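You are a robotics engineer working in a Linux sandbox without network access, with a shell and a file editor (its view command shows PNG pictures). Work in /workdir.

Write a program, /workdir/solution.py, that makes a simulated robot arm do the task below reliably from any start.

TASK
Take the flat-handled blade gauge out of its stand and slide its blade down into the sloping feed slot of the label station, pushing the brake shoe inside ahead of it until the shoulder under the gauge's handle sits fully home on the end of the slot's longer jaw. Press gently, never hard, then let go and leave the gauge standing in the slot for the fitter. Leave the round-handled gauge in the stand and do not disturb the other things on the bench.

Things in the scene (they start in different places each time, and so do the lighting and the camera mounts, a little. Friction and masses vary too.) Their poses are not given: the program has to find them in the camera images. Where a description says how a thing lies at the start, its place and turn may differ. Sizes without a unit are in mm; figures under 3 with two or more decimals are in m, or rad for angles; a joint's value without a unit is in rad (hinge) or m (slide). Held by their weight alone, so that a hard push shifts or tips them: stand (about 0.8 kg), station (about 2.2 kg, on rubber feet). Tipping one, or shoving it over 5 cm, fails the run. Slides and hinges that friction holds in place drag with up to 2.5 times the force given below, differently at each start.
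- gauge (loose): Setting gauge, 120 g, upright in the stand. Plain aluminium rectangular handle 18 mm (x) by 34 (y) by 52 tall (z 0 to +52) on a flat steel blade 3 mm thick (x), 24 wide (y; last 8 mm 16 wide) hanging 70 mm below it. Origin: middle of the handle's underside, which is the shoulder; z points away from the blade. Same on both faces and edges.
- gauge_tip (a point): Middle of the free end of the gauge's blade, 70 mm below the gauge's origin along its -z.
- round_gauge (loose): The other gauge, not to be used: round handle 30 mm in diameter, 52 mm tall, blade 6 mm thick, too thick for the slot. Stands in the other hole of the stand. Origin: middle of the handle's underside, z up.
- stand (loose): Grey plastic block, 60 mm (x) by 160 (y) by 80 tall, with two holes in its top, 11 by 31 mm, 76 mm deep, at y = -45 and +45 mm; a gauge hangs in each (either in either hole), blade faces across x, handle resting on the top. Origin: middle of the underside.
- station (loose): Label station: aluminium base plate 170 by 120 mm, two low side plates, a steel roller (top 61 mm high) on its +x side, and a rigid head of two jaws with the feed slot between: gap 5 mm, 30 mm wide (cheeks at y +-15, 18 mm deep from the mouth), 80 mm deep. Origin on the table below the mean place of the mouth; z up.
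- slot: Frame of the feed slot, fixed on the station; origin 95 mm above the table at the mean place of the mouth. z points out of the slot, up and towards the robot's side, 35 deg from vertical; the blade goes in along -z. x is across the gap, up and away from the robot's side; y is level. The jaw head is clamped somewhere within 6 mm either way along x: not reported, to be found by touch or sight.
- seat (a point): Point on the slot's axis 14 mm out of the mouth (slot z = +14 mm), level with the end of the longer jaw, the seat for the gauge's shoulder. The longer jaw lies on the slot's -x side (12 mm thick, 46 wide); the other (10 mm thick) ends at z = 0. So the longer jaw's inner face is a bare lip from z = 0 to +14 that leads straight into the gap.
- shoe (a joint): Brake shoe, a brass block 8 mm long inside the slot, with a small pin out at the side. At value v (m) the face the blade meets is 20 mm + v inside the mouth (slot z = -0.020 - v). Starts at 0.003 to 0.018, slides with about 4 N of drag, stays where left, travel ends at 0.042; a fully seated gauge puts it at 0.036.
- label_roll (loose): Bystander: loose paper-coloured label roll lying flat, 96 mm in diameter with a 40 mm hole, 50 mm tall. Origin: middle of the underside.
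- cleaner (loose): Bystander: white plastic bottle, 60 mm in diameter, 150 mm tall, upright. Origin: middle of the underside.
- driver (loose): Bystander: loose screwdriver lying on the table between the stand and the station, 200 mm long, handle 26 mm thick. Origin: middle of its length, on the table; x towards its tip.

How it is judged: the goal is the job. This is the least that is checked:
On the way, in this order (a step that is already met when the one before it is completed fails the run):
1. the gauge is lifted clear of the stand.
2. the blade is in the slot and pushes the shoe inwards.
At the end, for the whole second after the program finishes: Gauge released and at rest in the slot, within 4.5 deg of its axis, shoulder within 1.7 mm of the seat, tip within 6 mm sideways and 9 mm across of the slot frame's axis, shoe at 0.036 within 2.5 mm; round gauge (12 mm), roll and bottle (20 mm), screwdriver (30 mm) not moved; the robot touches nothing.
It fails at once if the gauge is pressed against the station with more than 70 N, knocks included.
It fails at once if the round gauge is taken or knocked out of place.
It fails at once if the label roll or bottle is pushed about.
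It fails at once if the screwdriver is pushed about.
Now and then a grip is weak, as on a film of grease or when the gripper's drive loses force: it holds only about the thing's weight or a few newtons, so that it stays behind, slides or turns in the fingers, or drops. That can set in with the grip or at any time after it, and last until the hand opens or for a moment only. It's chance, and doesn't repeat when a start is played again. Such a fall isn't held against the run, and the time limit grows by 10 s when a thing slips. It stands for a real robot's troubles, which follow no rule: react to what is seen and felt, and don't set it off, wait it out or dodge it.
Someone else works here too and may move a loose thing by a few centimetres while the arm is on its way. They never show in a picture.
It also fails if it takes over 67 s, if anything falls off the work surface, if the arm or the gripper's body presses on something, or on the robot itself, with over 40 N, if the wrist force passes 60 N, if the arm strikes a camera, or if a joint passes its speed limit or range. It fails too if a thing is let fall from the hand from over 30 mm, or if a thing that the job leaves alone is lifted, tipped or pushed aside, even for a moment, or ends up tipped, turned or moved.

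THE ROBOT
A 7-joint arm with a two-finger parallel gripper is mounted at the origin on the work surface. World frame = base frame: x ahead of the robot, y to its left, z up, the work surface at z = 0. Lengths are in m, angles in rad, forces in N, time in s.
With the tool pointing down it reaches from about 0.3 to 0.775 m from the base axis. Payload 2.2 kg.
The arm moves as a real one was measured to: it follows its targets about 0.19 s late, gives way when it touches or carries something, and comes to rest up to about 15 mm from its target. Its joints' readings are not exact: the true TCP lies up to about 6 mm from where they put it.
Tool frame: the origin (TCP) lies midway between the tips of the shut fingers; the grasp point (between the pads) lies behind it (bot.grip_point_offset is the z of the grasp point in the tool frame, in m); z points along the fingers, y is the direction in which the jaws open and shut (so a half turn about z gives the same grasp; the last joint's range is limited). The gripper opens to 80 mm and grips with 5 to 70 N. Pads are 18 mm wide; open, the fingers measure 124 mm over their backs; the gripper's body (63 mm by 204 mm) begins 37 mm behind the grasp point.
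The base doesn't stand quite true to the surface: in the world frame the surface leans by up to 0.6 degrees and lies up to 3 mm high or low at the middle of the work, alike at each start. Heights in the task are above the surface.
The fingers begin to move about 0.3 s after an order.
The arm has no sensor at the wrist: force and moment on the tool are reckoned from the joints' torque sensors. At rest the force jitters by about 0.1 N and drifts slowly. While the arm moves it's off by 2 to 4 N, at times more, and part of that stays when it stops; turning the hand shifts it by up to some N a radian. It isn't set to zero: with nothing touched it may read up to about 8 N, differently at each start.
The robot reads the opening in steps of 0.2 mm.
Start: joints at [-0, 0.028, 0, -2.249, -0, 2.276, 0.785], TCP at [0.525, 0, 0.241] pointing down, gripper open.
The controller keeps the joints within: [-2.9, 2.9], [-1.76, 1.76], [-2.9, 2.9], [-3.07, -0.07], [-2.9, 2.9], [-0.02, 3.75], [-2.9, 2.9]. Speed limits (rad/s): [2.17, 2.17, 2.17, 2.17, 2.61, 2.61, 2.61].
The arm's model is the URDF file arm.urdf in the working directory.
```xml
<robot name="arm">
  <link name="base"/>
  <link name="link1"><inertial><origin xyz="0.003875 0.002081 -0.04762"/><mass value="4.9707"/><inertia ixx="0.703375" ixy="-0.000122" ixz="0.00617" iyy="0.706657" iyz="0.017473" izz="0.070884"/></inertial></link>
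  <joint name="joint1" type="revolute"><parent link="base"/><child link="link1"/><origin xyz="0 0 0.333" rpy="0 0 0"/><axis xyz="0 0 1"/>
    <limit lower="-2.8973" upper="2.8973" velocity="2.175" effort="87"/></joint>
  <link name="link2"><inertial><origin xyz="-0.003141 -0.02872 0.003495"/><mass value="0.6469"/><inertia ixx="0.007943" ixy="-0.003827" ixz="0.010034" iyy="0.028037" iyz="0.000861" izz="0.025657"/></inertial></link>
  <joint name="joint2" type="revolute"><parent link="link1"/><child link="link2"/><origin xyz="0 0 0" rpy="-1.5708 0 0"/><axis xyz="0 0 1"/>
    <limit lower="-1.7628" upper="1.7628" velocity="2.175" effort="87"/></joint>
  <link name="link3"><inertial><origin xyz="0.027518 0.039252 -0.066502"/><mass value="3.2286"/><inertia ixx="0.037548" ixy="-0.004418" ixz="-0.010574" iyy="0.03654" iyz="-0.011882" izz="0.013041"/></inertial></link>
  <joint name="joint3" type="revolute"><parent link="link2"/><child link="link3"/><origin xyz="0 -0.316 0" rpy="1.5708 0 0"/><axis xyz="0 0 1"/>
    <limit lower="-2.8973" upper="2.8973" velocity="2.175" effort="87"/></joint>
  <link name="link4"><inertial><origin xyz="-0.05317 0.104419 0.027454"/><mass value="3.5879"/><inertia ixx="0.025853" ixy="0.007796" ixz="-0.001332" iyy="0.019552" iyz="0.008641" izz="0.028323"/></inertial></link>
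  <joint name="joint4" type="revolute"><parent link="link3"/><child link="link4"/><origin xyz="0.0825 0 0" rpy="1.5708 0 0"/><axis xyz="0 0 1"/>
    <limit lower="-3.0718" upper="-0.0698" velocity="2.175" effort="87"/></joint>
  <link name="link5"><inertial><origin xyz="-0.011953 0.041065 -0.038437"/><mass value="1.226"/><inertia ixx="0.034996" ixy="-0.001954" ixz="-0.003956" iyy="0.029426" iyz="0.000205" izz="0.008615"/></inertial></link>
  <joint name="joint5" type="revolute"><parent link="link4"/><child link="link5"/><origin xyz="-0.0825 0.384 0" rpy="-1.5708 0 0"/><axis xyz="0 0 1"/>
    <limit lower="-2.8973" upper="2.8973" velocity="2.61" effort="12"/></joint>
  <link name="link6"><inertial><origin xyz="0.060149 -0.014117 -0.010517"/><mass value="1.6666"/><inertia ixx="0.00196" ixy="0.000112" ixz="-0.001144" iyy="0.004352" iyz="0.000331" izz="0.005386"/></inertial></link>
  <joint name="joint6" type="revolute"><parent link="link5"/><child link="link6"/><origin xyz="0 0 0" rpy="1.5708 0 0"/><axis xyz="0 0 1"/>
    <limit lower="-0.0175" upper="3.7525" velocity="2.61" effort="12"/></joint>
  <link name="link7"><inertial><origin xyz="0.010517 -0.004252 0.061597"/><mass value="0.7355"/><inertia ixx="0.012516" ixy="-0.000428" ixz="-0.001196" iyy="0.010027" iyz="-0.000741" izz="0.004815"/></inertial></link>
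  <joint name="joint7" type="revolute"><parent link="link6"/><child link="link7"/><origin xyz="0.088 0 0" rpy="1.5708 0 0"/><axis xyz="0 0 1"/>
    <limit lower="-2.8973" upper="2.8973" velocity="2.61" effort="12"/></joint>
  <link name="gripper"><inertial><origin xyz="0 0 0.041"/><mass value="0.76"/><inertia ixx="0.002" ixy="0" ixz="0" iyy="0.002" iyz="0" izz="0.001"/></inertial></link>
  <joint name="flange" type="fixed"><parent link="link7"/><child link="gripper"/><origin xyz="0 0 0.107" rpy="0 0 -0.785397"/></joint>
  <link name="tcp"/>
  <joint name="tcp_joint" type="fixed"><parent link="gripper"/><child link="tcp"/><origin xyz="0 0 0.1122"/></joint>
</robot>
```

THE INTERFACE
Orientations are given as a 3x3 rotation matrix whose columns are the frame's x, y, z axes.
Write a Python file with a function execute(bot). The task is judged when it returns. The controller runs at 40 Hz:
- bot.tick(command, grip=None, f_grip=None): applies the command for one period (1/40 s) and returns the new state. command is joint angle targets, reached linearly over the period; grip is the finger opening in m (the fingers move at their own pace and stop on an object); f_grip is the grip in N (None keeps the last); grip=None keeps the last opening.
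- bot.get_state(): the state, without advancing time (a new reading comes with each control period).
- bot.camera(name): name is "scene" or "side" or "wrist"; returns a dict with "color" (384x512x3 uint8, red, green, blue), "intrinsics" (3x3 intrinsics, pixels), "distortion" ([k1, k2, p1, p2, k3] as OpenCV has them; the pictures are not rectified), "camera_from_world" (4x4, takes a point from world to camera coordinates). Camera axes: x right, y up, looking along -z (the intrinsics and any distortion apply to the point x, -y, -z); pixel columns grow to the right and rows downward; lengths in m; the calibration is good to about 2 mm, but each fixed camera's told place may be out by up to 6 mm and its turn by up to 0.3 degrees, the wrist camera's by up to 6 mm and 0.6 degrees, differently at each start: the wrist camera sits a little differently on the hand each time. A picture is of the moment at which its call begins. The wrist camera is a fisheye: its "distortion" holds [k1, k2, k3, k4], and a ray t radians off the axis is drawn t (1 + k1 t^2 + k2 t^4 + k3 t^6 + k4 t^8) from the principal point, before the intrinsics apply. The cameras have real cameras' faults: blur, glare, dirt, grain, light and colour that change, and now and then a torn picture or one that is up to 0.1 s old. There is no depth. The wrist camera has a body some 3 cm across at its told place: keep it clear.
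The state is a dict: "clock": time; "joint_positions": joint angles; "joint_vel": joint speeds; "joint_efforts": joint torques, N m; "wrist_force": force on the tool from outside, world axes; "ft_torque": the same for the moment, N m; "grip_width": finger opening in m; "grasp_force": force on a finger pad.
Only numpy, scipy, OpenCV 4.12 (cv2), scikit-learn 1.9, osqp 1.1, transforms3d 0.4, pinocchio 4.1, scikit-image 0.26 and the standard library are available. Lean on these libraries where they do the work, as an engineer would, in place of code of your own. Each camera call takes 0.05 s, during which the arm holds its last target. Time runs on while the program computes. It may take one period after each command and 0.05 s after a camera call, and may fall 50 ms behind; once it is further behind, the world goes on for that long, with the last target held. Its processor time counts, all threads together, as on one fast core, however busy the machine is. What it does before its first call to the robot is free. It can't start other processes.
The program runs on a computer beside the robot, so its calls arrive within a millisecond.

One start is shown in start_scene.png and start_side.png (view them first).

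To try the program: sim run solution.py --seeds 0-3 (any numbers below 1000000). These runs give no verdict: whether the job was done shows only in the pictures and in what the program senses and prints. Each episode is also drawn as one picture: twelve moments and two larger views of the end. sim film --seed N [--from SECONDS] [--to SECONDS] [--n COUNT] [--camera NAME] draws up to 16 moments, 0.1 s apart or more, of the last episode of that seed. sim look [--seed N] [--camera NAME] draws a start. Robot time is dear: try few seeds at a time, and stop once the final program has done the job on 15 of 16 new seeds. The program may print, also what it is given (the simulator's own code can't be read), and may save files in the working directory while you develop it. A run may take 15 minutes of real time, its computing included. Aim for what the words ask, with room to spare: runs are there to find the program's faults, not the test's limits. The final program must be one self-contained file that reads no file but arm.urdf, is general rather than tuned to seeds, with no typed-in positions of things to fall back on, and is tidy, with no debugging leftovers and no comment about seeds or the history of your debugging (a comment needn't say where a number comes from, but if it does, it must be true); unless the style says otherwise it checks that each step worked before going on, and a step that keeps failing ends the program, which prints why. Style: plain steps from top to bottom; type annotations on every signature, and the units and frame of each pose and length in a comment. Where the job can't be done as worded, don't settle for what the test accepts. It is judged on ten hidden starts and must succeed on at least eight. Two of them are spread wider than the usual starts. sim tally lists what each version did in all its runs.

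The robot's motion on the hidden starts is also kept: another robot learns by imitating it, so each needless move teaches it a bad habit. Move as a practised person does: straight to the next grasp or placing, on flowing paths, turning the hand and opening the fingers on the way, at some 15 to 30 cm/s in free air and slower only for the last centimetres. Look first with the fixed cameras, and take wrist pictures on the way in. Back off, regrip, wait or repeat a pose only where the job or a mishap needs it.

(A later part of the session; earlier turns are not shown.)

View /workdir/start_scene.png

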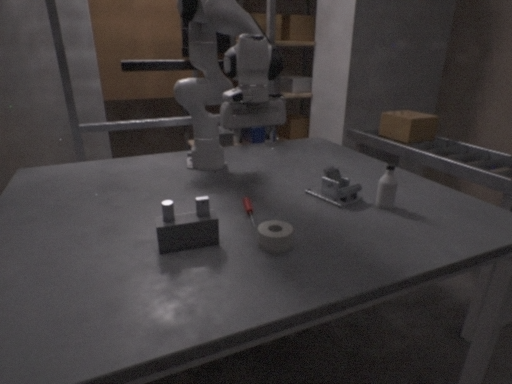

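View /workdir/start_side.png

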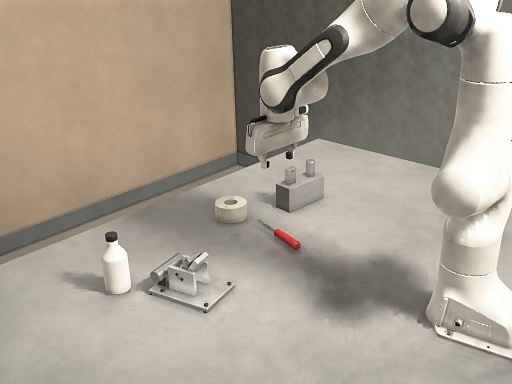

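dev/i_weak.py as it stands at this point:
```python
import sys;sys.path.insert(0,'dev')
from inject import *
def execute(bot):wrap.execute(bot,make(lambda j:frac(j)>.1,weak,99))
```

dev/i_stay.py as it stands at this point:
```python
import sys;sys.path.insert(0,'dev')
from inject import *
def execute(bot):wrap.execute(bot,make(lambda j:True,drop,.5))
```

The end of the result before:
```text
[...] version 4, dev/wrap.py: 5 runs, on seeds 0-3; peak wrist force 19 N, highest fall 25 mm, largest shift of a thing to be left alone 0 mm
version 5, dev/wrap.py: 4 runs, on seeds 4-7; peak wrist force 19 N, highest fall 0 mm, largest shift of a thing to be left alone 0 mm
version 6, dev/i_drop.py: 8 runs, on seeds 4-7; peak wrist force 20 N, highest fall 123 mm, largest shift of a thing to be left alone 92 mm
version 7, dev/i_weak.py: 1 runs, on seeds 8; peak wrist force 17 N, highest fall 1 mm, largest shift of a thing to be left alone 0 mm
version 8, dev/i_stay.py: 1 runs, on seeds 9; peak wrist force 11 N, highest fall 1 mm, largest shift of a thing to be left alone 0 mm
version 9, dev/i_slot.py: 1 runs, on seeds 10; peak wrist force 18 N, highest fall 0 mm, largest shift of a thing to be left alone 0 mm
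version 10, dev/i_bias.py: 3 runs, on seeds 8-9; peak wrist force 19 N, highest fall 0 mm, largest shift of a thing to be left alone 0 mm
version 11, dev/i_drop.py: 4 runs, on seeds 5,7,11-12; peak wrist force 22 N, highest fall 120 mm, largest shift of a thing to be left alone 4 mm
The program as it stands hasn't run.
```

```bash
cd /workdir && sim run dev/i_weak.py --seeds 13 2>&1 | tail -20; sim run dev/i_stay.py --seeds 14 2>&1 | tail -20; cat dev/wrap.py
```

```text
seed 13: ran (19.13 s, 0.46 s of it while the program computed)
  peaks (forces smoothed over 0.04 s; joint_speed as a share of its limit): {'wrist_N': 20.73, 'joint_speed': 0.46}; upsets: ['station was moved 32 mm at 11.4 s']
  printed:
    [4.5] INJECT
    [4.9] Mishap: the gauge is slipping in the fingers.
    [8.6] put_back stand
    [16.3] push_home shoulder [-0.4 -0.3 13.8] rpy [ 0.1  0.3 -0.2] slips 0
    [17.8] leave_gauge shoulder [-1.2 -0.1 13.7] rpy [ 0.1  0.1 -0. ] slips 0
    [17.8] The gauge stands seated in the slot.
    log 63ce
seed 13 drawn, picture: /workdir/pics/film_46_13.png
1 run
seed 14: ran (15.51 s, 0.36 s of it while the program computed)
  peaks (forces smoothed over 0.04 s; joint_speed as a share of its limit): {'wrist_N': 20.49, 'joint_speed': 0.39}
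  printed:
    [3.1] INJECT
    [3.5] Mishap: the gauge is slipping in the fingers.
    [4.7] put_back stand
    [12.7] push_home shoulder [ 0.7 -0.7 15. ] rpy [ 0.1  0.4 -0.2] slips 0
    [14.2] leave_gauge shoulder [-1.3 -0.6 14.6] rpy [ 0.   0.1 -0. ] slips 0
    [14.2] The gauge stands seated in the slot.
    log fbd8
seed 14 drawn, picture: /workdir/pics/film_47_14.png
1 run
import sys,pickle,time,traceback,hashlib,types,os,numpy as np
S=types.ModuleType('S');sys.modules['S']=S;exec(compile(open('solution.py').read(),'solution.py','exec'),S.__dict__)
R=dict(ticks=[],pics=[],fits=[],ev=[]);J=[None]
class Rec:
    def __init__(s,b):s.b=b;s.grip_point_offset=b.grip_point_offset;s.t=0;s.hook=None
    def get_state(s):st=s.b.get_state();s.t=st['clock'];return st
    def tick(s,q,g=None,f=None):
        if s.hook and J[0]:g,f=s.hook(s,J[0],g,f)
        st=s.b.tick(q,g,f);s.t=st['clock'];j=J[0]
        R['ticks'].append((q,st,j.arm.planned[0],dict(j.known.__dict__,arm=None)) if j else (q,st,q,{}));return st
    def camera(s,n):
        c=s.b.camera(n);R['pics'].append((s.t,n,c));return c
names={}
def name(sh):
    for k,v in S.__dict__.items():
        if v is sh:return k
        if isinstance(v,dict) and k.startswith('STANDS'):
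            for a,b in v.items():
                if b is sh:return f'{k}[{a}]'
    return 'other'
f0=S.fit
def fit(sh,v,g,*a,**k):
    r=f0(sh,v,g,*a,**k)
    if id(sh) not in names:names[id(sh)]=name(sh)
    R['fits'].append((len(R['pics'])-1,names[id(sh)],r.frame,r.score,r.head_shift,v.projection,v.eye));return r
S.fit=fit
i0=S.Job.__init__
def init(s,b):i0(s,b);J[0]=s
S.Job.__init__=init
def tap(n):
    f=getattr(S.Job,n)
    def g(s,*a):
        r=f(s,*a);k=s.known
        if n in('push_home','leave_gauge'):
            G=S.inv(k.slot)@(k.gauge if k.held is None else s.arm.tool@k.held)
            S.print(n,'shoulder',(G[:3,3]*1e3).round(1),'rpy',np.degrees(S.pin.rpy.matrixToRpy(G[:3,:3])).round(1),'slips',k.slips)
        else:S.print(n,k.place)
        return r
    setattr(S.Job,n,g)
for n in('push_home','leave_gauge','find_gauge','put_back'):tap(n)
def execute(bot,hook=None):
    b=Rec(bot);b.hook=hook
    S.print=lambda *a:(print(f'[{b.t:.1f}]',*a),R['ev'].append((b.t,a)))
    try:S.execute(b)
    except Exception as e:traceback.print_exc(limit=-3,file=sys.stdout)
    finally:
        c=[p for p in R['pics'] if p[1]=='side'][0][2];tag=hashlib.md5(np.round(c['camera_from_world'],3).tobytes()).hexdigest()[:4]
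        for t in R['ticks']:
            for k,v in t[3].items():
                if isinstance(v,S.Fit):t[3][k]=(v.frame,v.score,v.head_shift)
        for t in R['ticks']:
            for k in [k for k,v in t[3].items() if not isinstance(v,(tuple,np.ndarray,float,int,str,type(None)))]:del t[3][k]
        pickle.dump(R,open(f'data/run_{tag}.pkl','wb'));print('log',tag)
```

```bash
cd /workdir && sim run solution.py --seeds 100-103 2>&1 | tail -40
```

```text
seed 100: ran (13.46 s, 0.41 s of it while the program computed)
  peaks (forces smoothed over 0.04 s; joint_speed as a share of its limit): {'wrist_N': 20.23, 'joint_speed': 0.42}
  printed:
    The gauge stands seated in the slot.
seed 101: ran (12.13 s, 0.31 s of it while the program computed)
  peaks (forces smoothed over 0.04 s; joint_speed as a share of its limit): {'wrist_N': 17.26, 'joint_speed': 0.4}
  printed:
    The gauge stands seated in the slot.
seed 102: ran (12.88 s, 0.38 s of it while the program computed)
  peaks (forces smoothed over 0.04 s; joint_speed as a share of its limit): {'wrist_N': 19.71, 'joint_speed': 0.42}; upsets: ['station was moved 26 mm at 5.2 s']
  printed:
    The gauge stands seated in the slot.
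seed 103: ran (12.0 s, 0.3 s of it while the program computed)
  peaks (forces smoothed over 0.04 s; joint_speed as a share of its limit): {'wrist_N': 19.15, 'joint_speed': 0.35}; upsets: ['station was moved 18 mm at 4.3 s']
  printed:
    The gauge stands seated in the slot.
seed 100 drawn, picture: /workdir/pics/film_51_100.png
seed 101 drawn, picture: /workdir/pics/film_51_101.png
seed 102 drawn, picture: /workdir/pics/film_51_102.png
seed 103 drawn, picture: /workdir/pics/film_51_103.png
4 run
```

View /workdir/pics/film_51_100.png

View /workdir/pics/film_51_102.png

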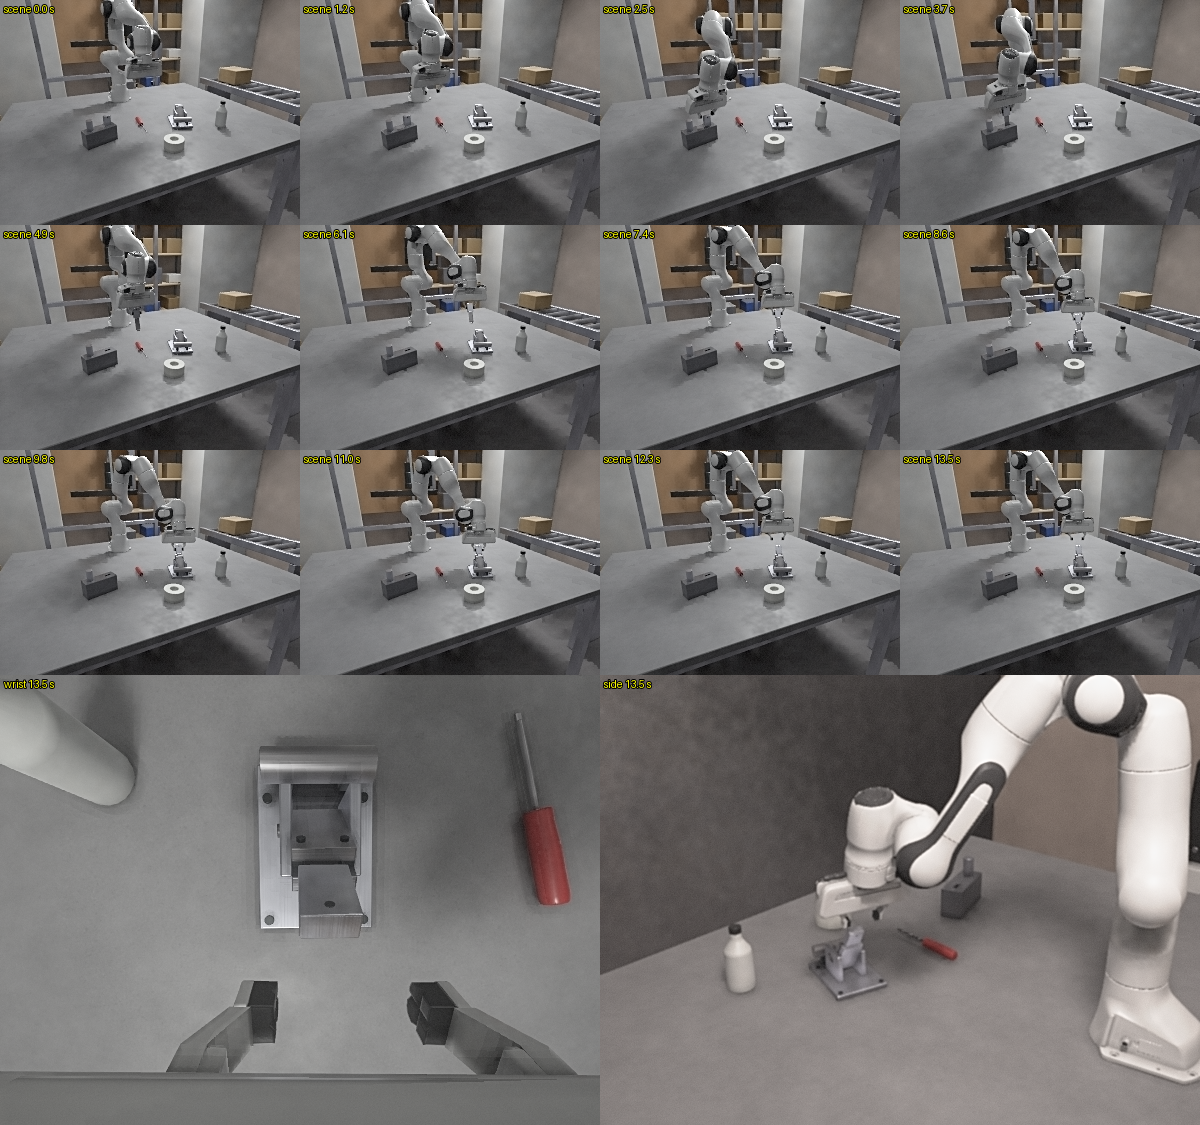

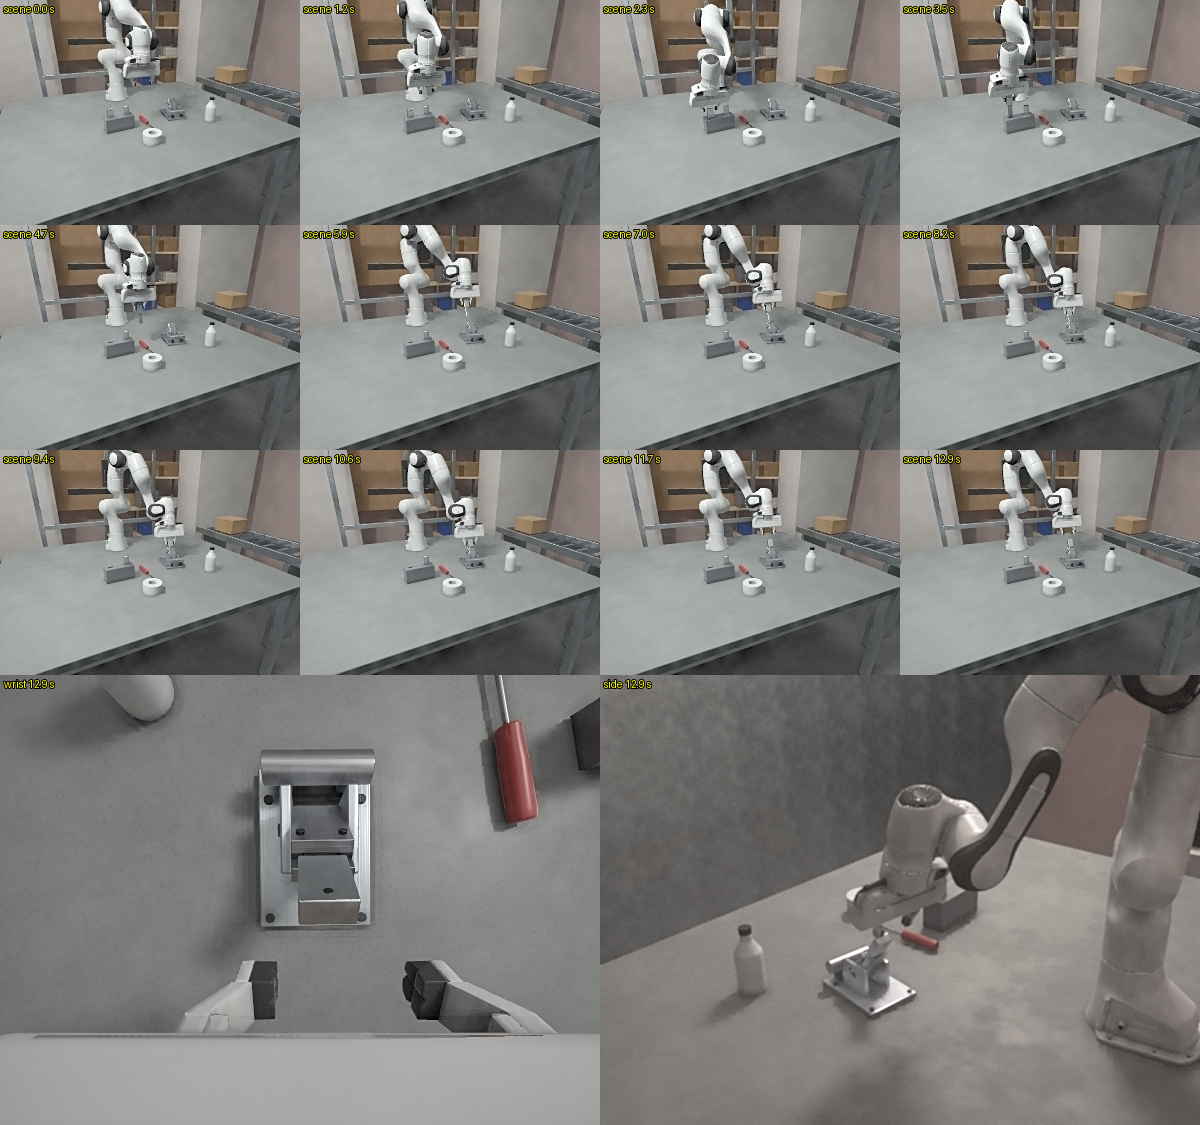

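```bash
cd /workdir && sim run solution.py --seeds 104-107 2>&1 | tail -40
```

```text
seed 104: ran (11.87 s, 0.29 s of it while the program computed)
  peaks (forces smoothed over 0.04 s; joint_speed as a share of its limit): {'wrist_N': 18.64, 'joint_speed': 0.45}
  printed:
    The gauge stands seated in the slot.
seed 105: ran (14.67 s, 0.3 s of it while the program computed)
  peaks (forces smoothed over 0.04 s; joint_speed as a share of its limit): {'wrist_N': 18.8, 'joint_speed': 0.46}; upsets: ['station was moved 29 mm at 7.0 s']
  printed:
    Mishap: the aim has shifted.
    The gauge stands seated in the slot.
seed 106: ran (13.12 s, 0.3 s of it while the program computed)
  peaks (forces smoothed over 0.04 s; joint_speed as a share of its limit): {'wrist_N': 19.16, 'joint_speed': 0.46}
  printed:
    The gauge stands seated in the slot.
seed 107: ran (11.81 s, 0.31 s of it while the program computed)
  peaks (forces smoothed over 0.04 s; joint_speed as a share of its limit): {'wrist_N': 17.44, 'joint_speed': 0.46}
  printed:
    The gauge stands seated in the slot.
seed 104 drawn, picture: /workdir/pics/film_55_104.png
seed 105 drawn, picture: /workdir/pics/film_55_105.png
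seed 106 drawn, picture: /workdir/pics/film_55_106.png
seed 107 drawn, picture: /workdir/pics/film_55_107.png
4 run
```

```bash
cd /workdir && sim run solution.py --seeds 108-111 2>&1 | tail -40
```

View /workdir/pics/film_55_105.png

```text
seed 108: ran (12.57 s, 0.3 s of it while the program computed)
  peaks (forces smoothed over 0.04 s; joint_speed as a share of its limit): {'wrist_N': 20.28, 'joint_speed': 0.46}; upsets: ['station was moved 27 mm at 4.7 s']
  printed:
    The gauge stands seated in the slot.
seed 109: ran (14.07 s, 0.29 s of it while the program computed)
  peaks (forces smoothed over 0.04 s; joint_speed as a share of its limit): {'wrist_N': 22.13, 'joint_speed': 0.45}
  printed:
    The gauge stands seated in the slot.
seed 110: ran (12.77 s, 0.29 s of it while the program computed)
  peaks (forces smoothed over 0.04 s; joint_speed as a share of its limit): {'wrist_N': 18.78, 'joint_speed': 0.45}
  printed:
    The gauge stands seated in the slot.
seed 111: ran (13.01 s, 0.31 s of it while the program computed)
  peaks (forces smoothed over 0.04 s; joint_speed as a share of its limit): {'wrist_N': 18.23, 'joint_speed': 0.3}
  printed:
    The gauge stands seated in the slot.
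seed 108 drawn, picture: /workdir/pics/film_59_108.png
seed 109 drawn, picture: /workdir/pics/film_59_109.png
seed 110 drawn, picture: /workdir/pics/film_59_110.png
seed 111 drawn, picture: /workdir/pics/film_59_111.png
4 run
```

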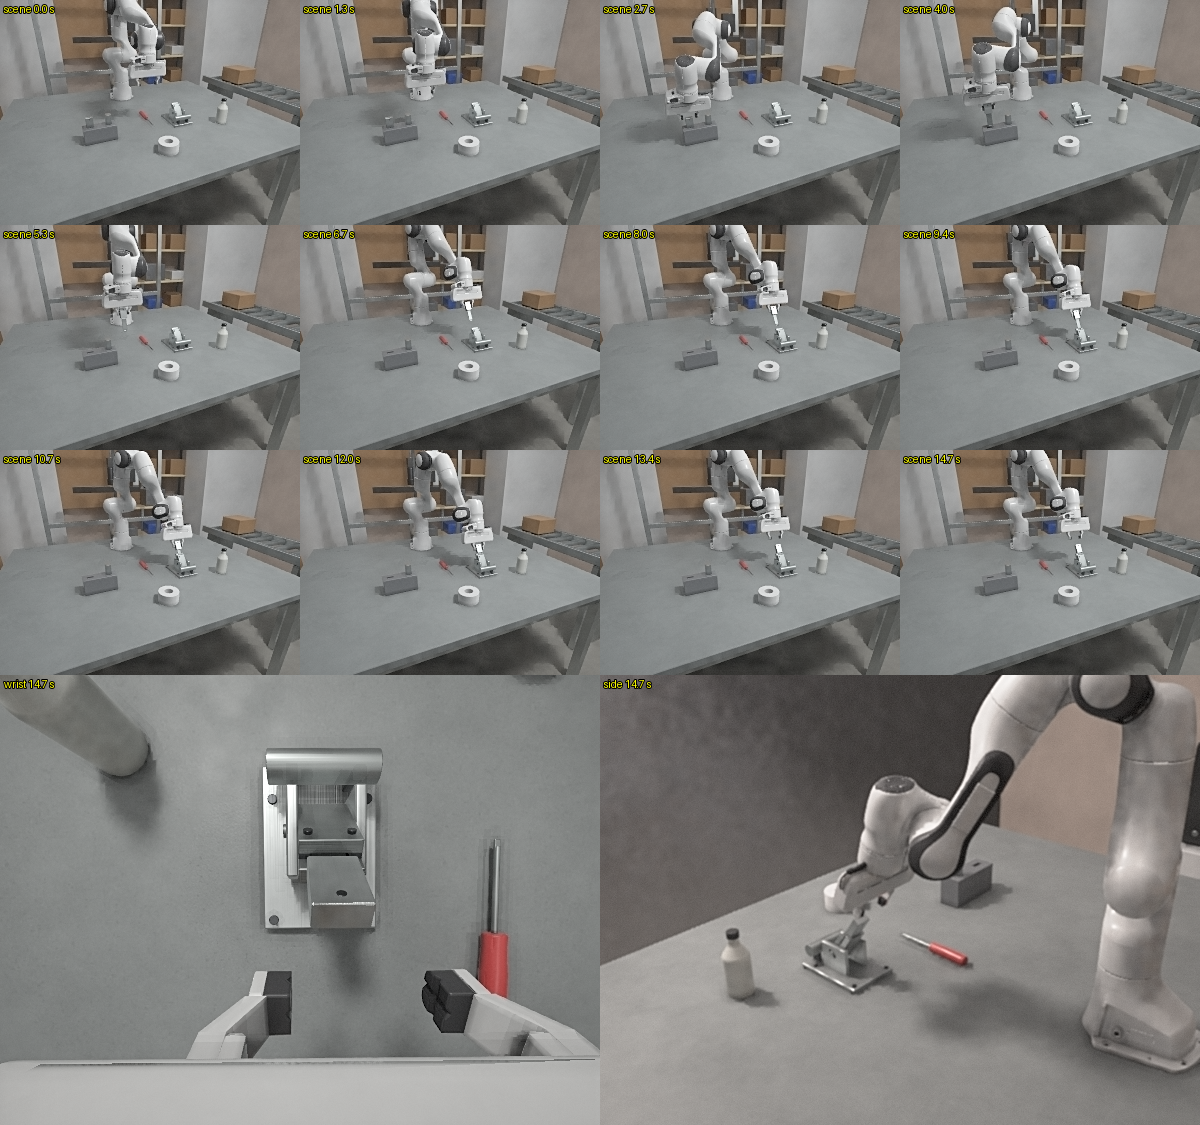

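```bash
cd /workdir && sim run solution.py --seeds 112-115 2>&1 | tail -40; python3 - <<'EOF'
import cv2,glob,numpy as np
T=[]
for s in range(100,116):
    im=cv2.imread(sorted(glob.glob(f'/workdir/pics/film_*_{s}.png'))[-1])
    c=im[725:965,220:420]; c=cv2.resize(c,None,fx=1.5,fy=1.5,interpolation=cv2.INTER_CUBIC)
    cv2.putText(c,str(s),(4,18),0,.6,(0,255,255),2);T.append(c)
cv2.imwrite('/workdir/pics/ends.png',np.vstack([np.hstack(T[i:i+4]) for i in range(0,16,4)]))
EOF
sim tally | tail -3
```

View /workdir/pics/ends.png

```text
seed 112: ran (13.97 s, 0.45 s of it while the program computed)
  peaks (forces smoothed over 0.04 s; joint_speed as a share of its limit): {'wrist_N': 18.74, 'joint_speed': 0.37}
  printed:
    The gauge stands seated in the slot.
seed 113: ran (13.19 s, 0.24 s of it while the program computed)
  peaks (forces smoothed over 0.04 s; joint_speed as a share of its limit): {'wrist_N': 19.6, 'joint_speed': 0.46}
  printed:
    The gauge stands seated in the slot.
seed 114: ran (13.29 s, 0.49 s of it while the program computed)
  peaks (forces smoothed over 0.04 s; joint_speed as a share of its limit): {'wrist_N': 20.94, 'joint_speed': 0.35}
  printed:
    The gauge stands seated in the slot.
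seed 115: ran (12.5 s, 0.3 s of it while the program computed)
  peaks (forces smoothed over 0.04 s; joint_speed as a share of its limit): {'wrist_N': 18.75, 'joint_speed': 0.36}
  printed:
    The gauge stands seated in the slot.
seed 112 drawn, picture: /workdir/pics/film_63_112.png
seed 113 drawn, picture: /workdir/pics/film_63_113.png
seed 114 drawn, picture: /workdir/pics/film_63_114.png
seed 115 drawn, picture: /workdir/pics/film_63_115.png
4 run
version 10, dev/i_bias.py: 3 runs, on seeds 8-9; peak wrist force 19 N, highest fall 0 mm, largest shift of a thing to be left alone 0 mm
version 11, dev/i_drop.py: 4 runs, on seeds 5,7,11-12; peak wrist force 22 N, highest fall 120 mm, largest shift of a thing to be left alone 4 mm
version 12, solution.py as it stands: 16 runs, on seeds 100-115; peak wrist force 22 N, highest fall 0 mm, largest shift of a thing to be left alone 0 mm
```

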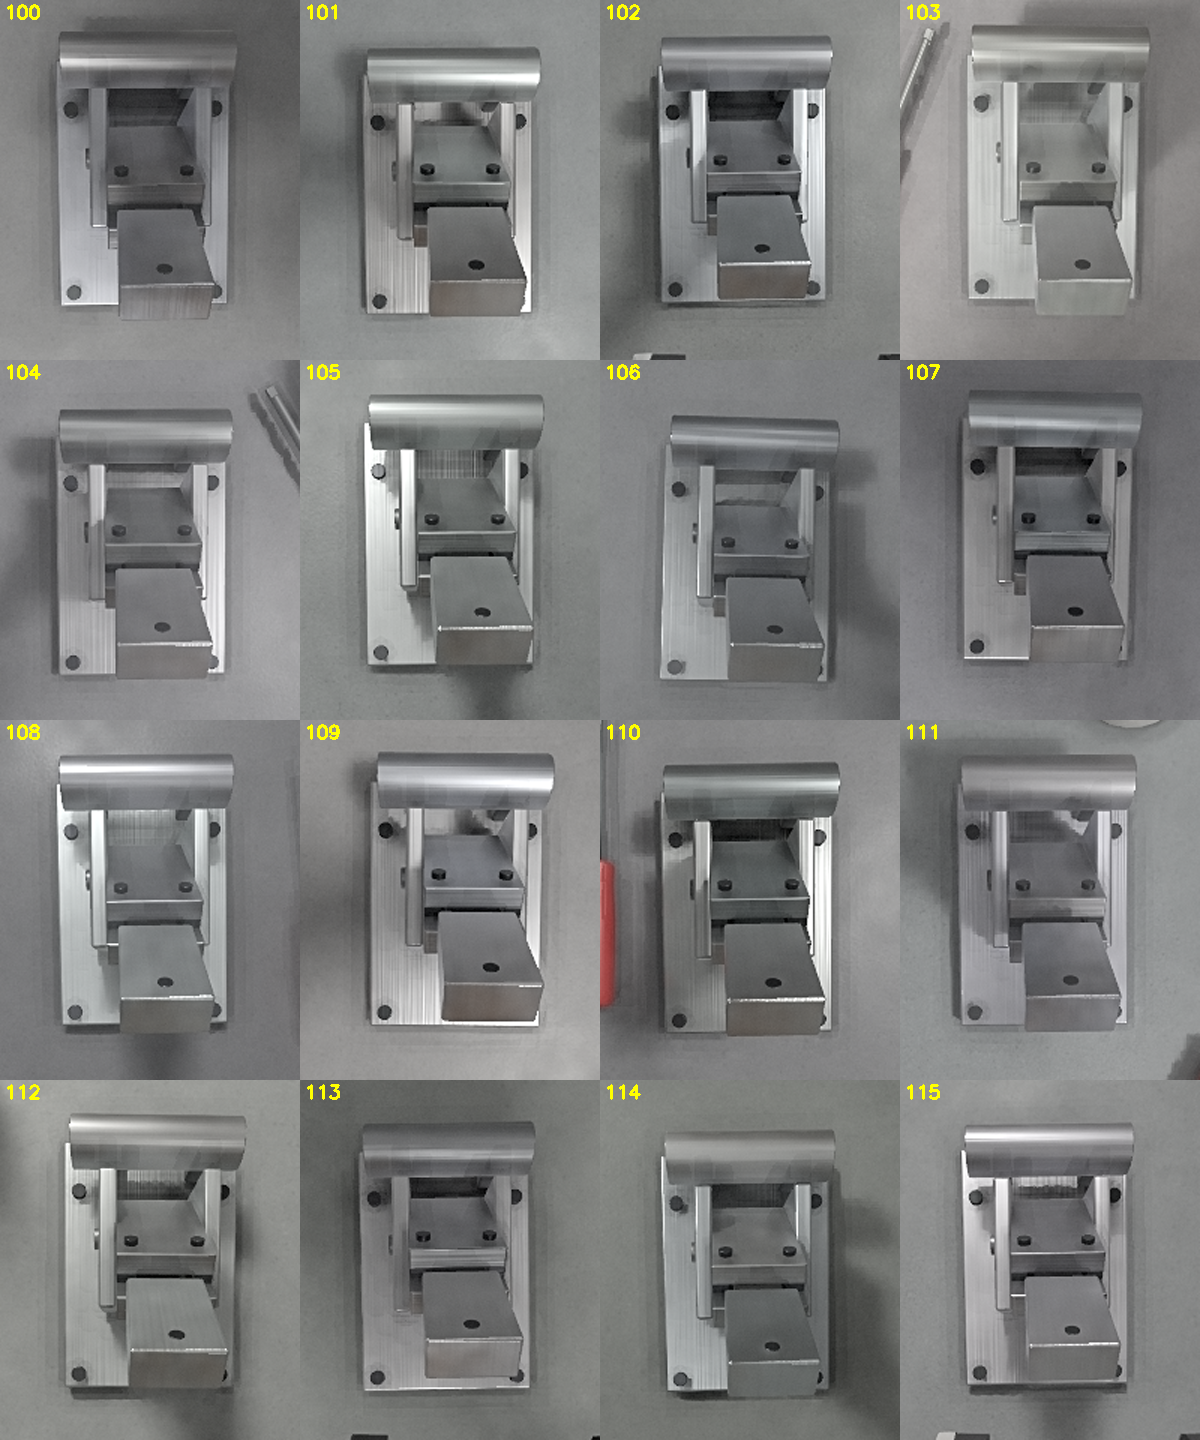

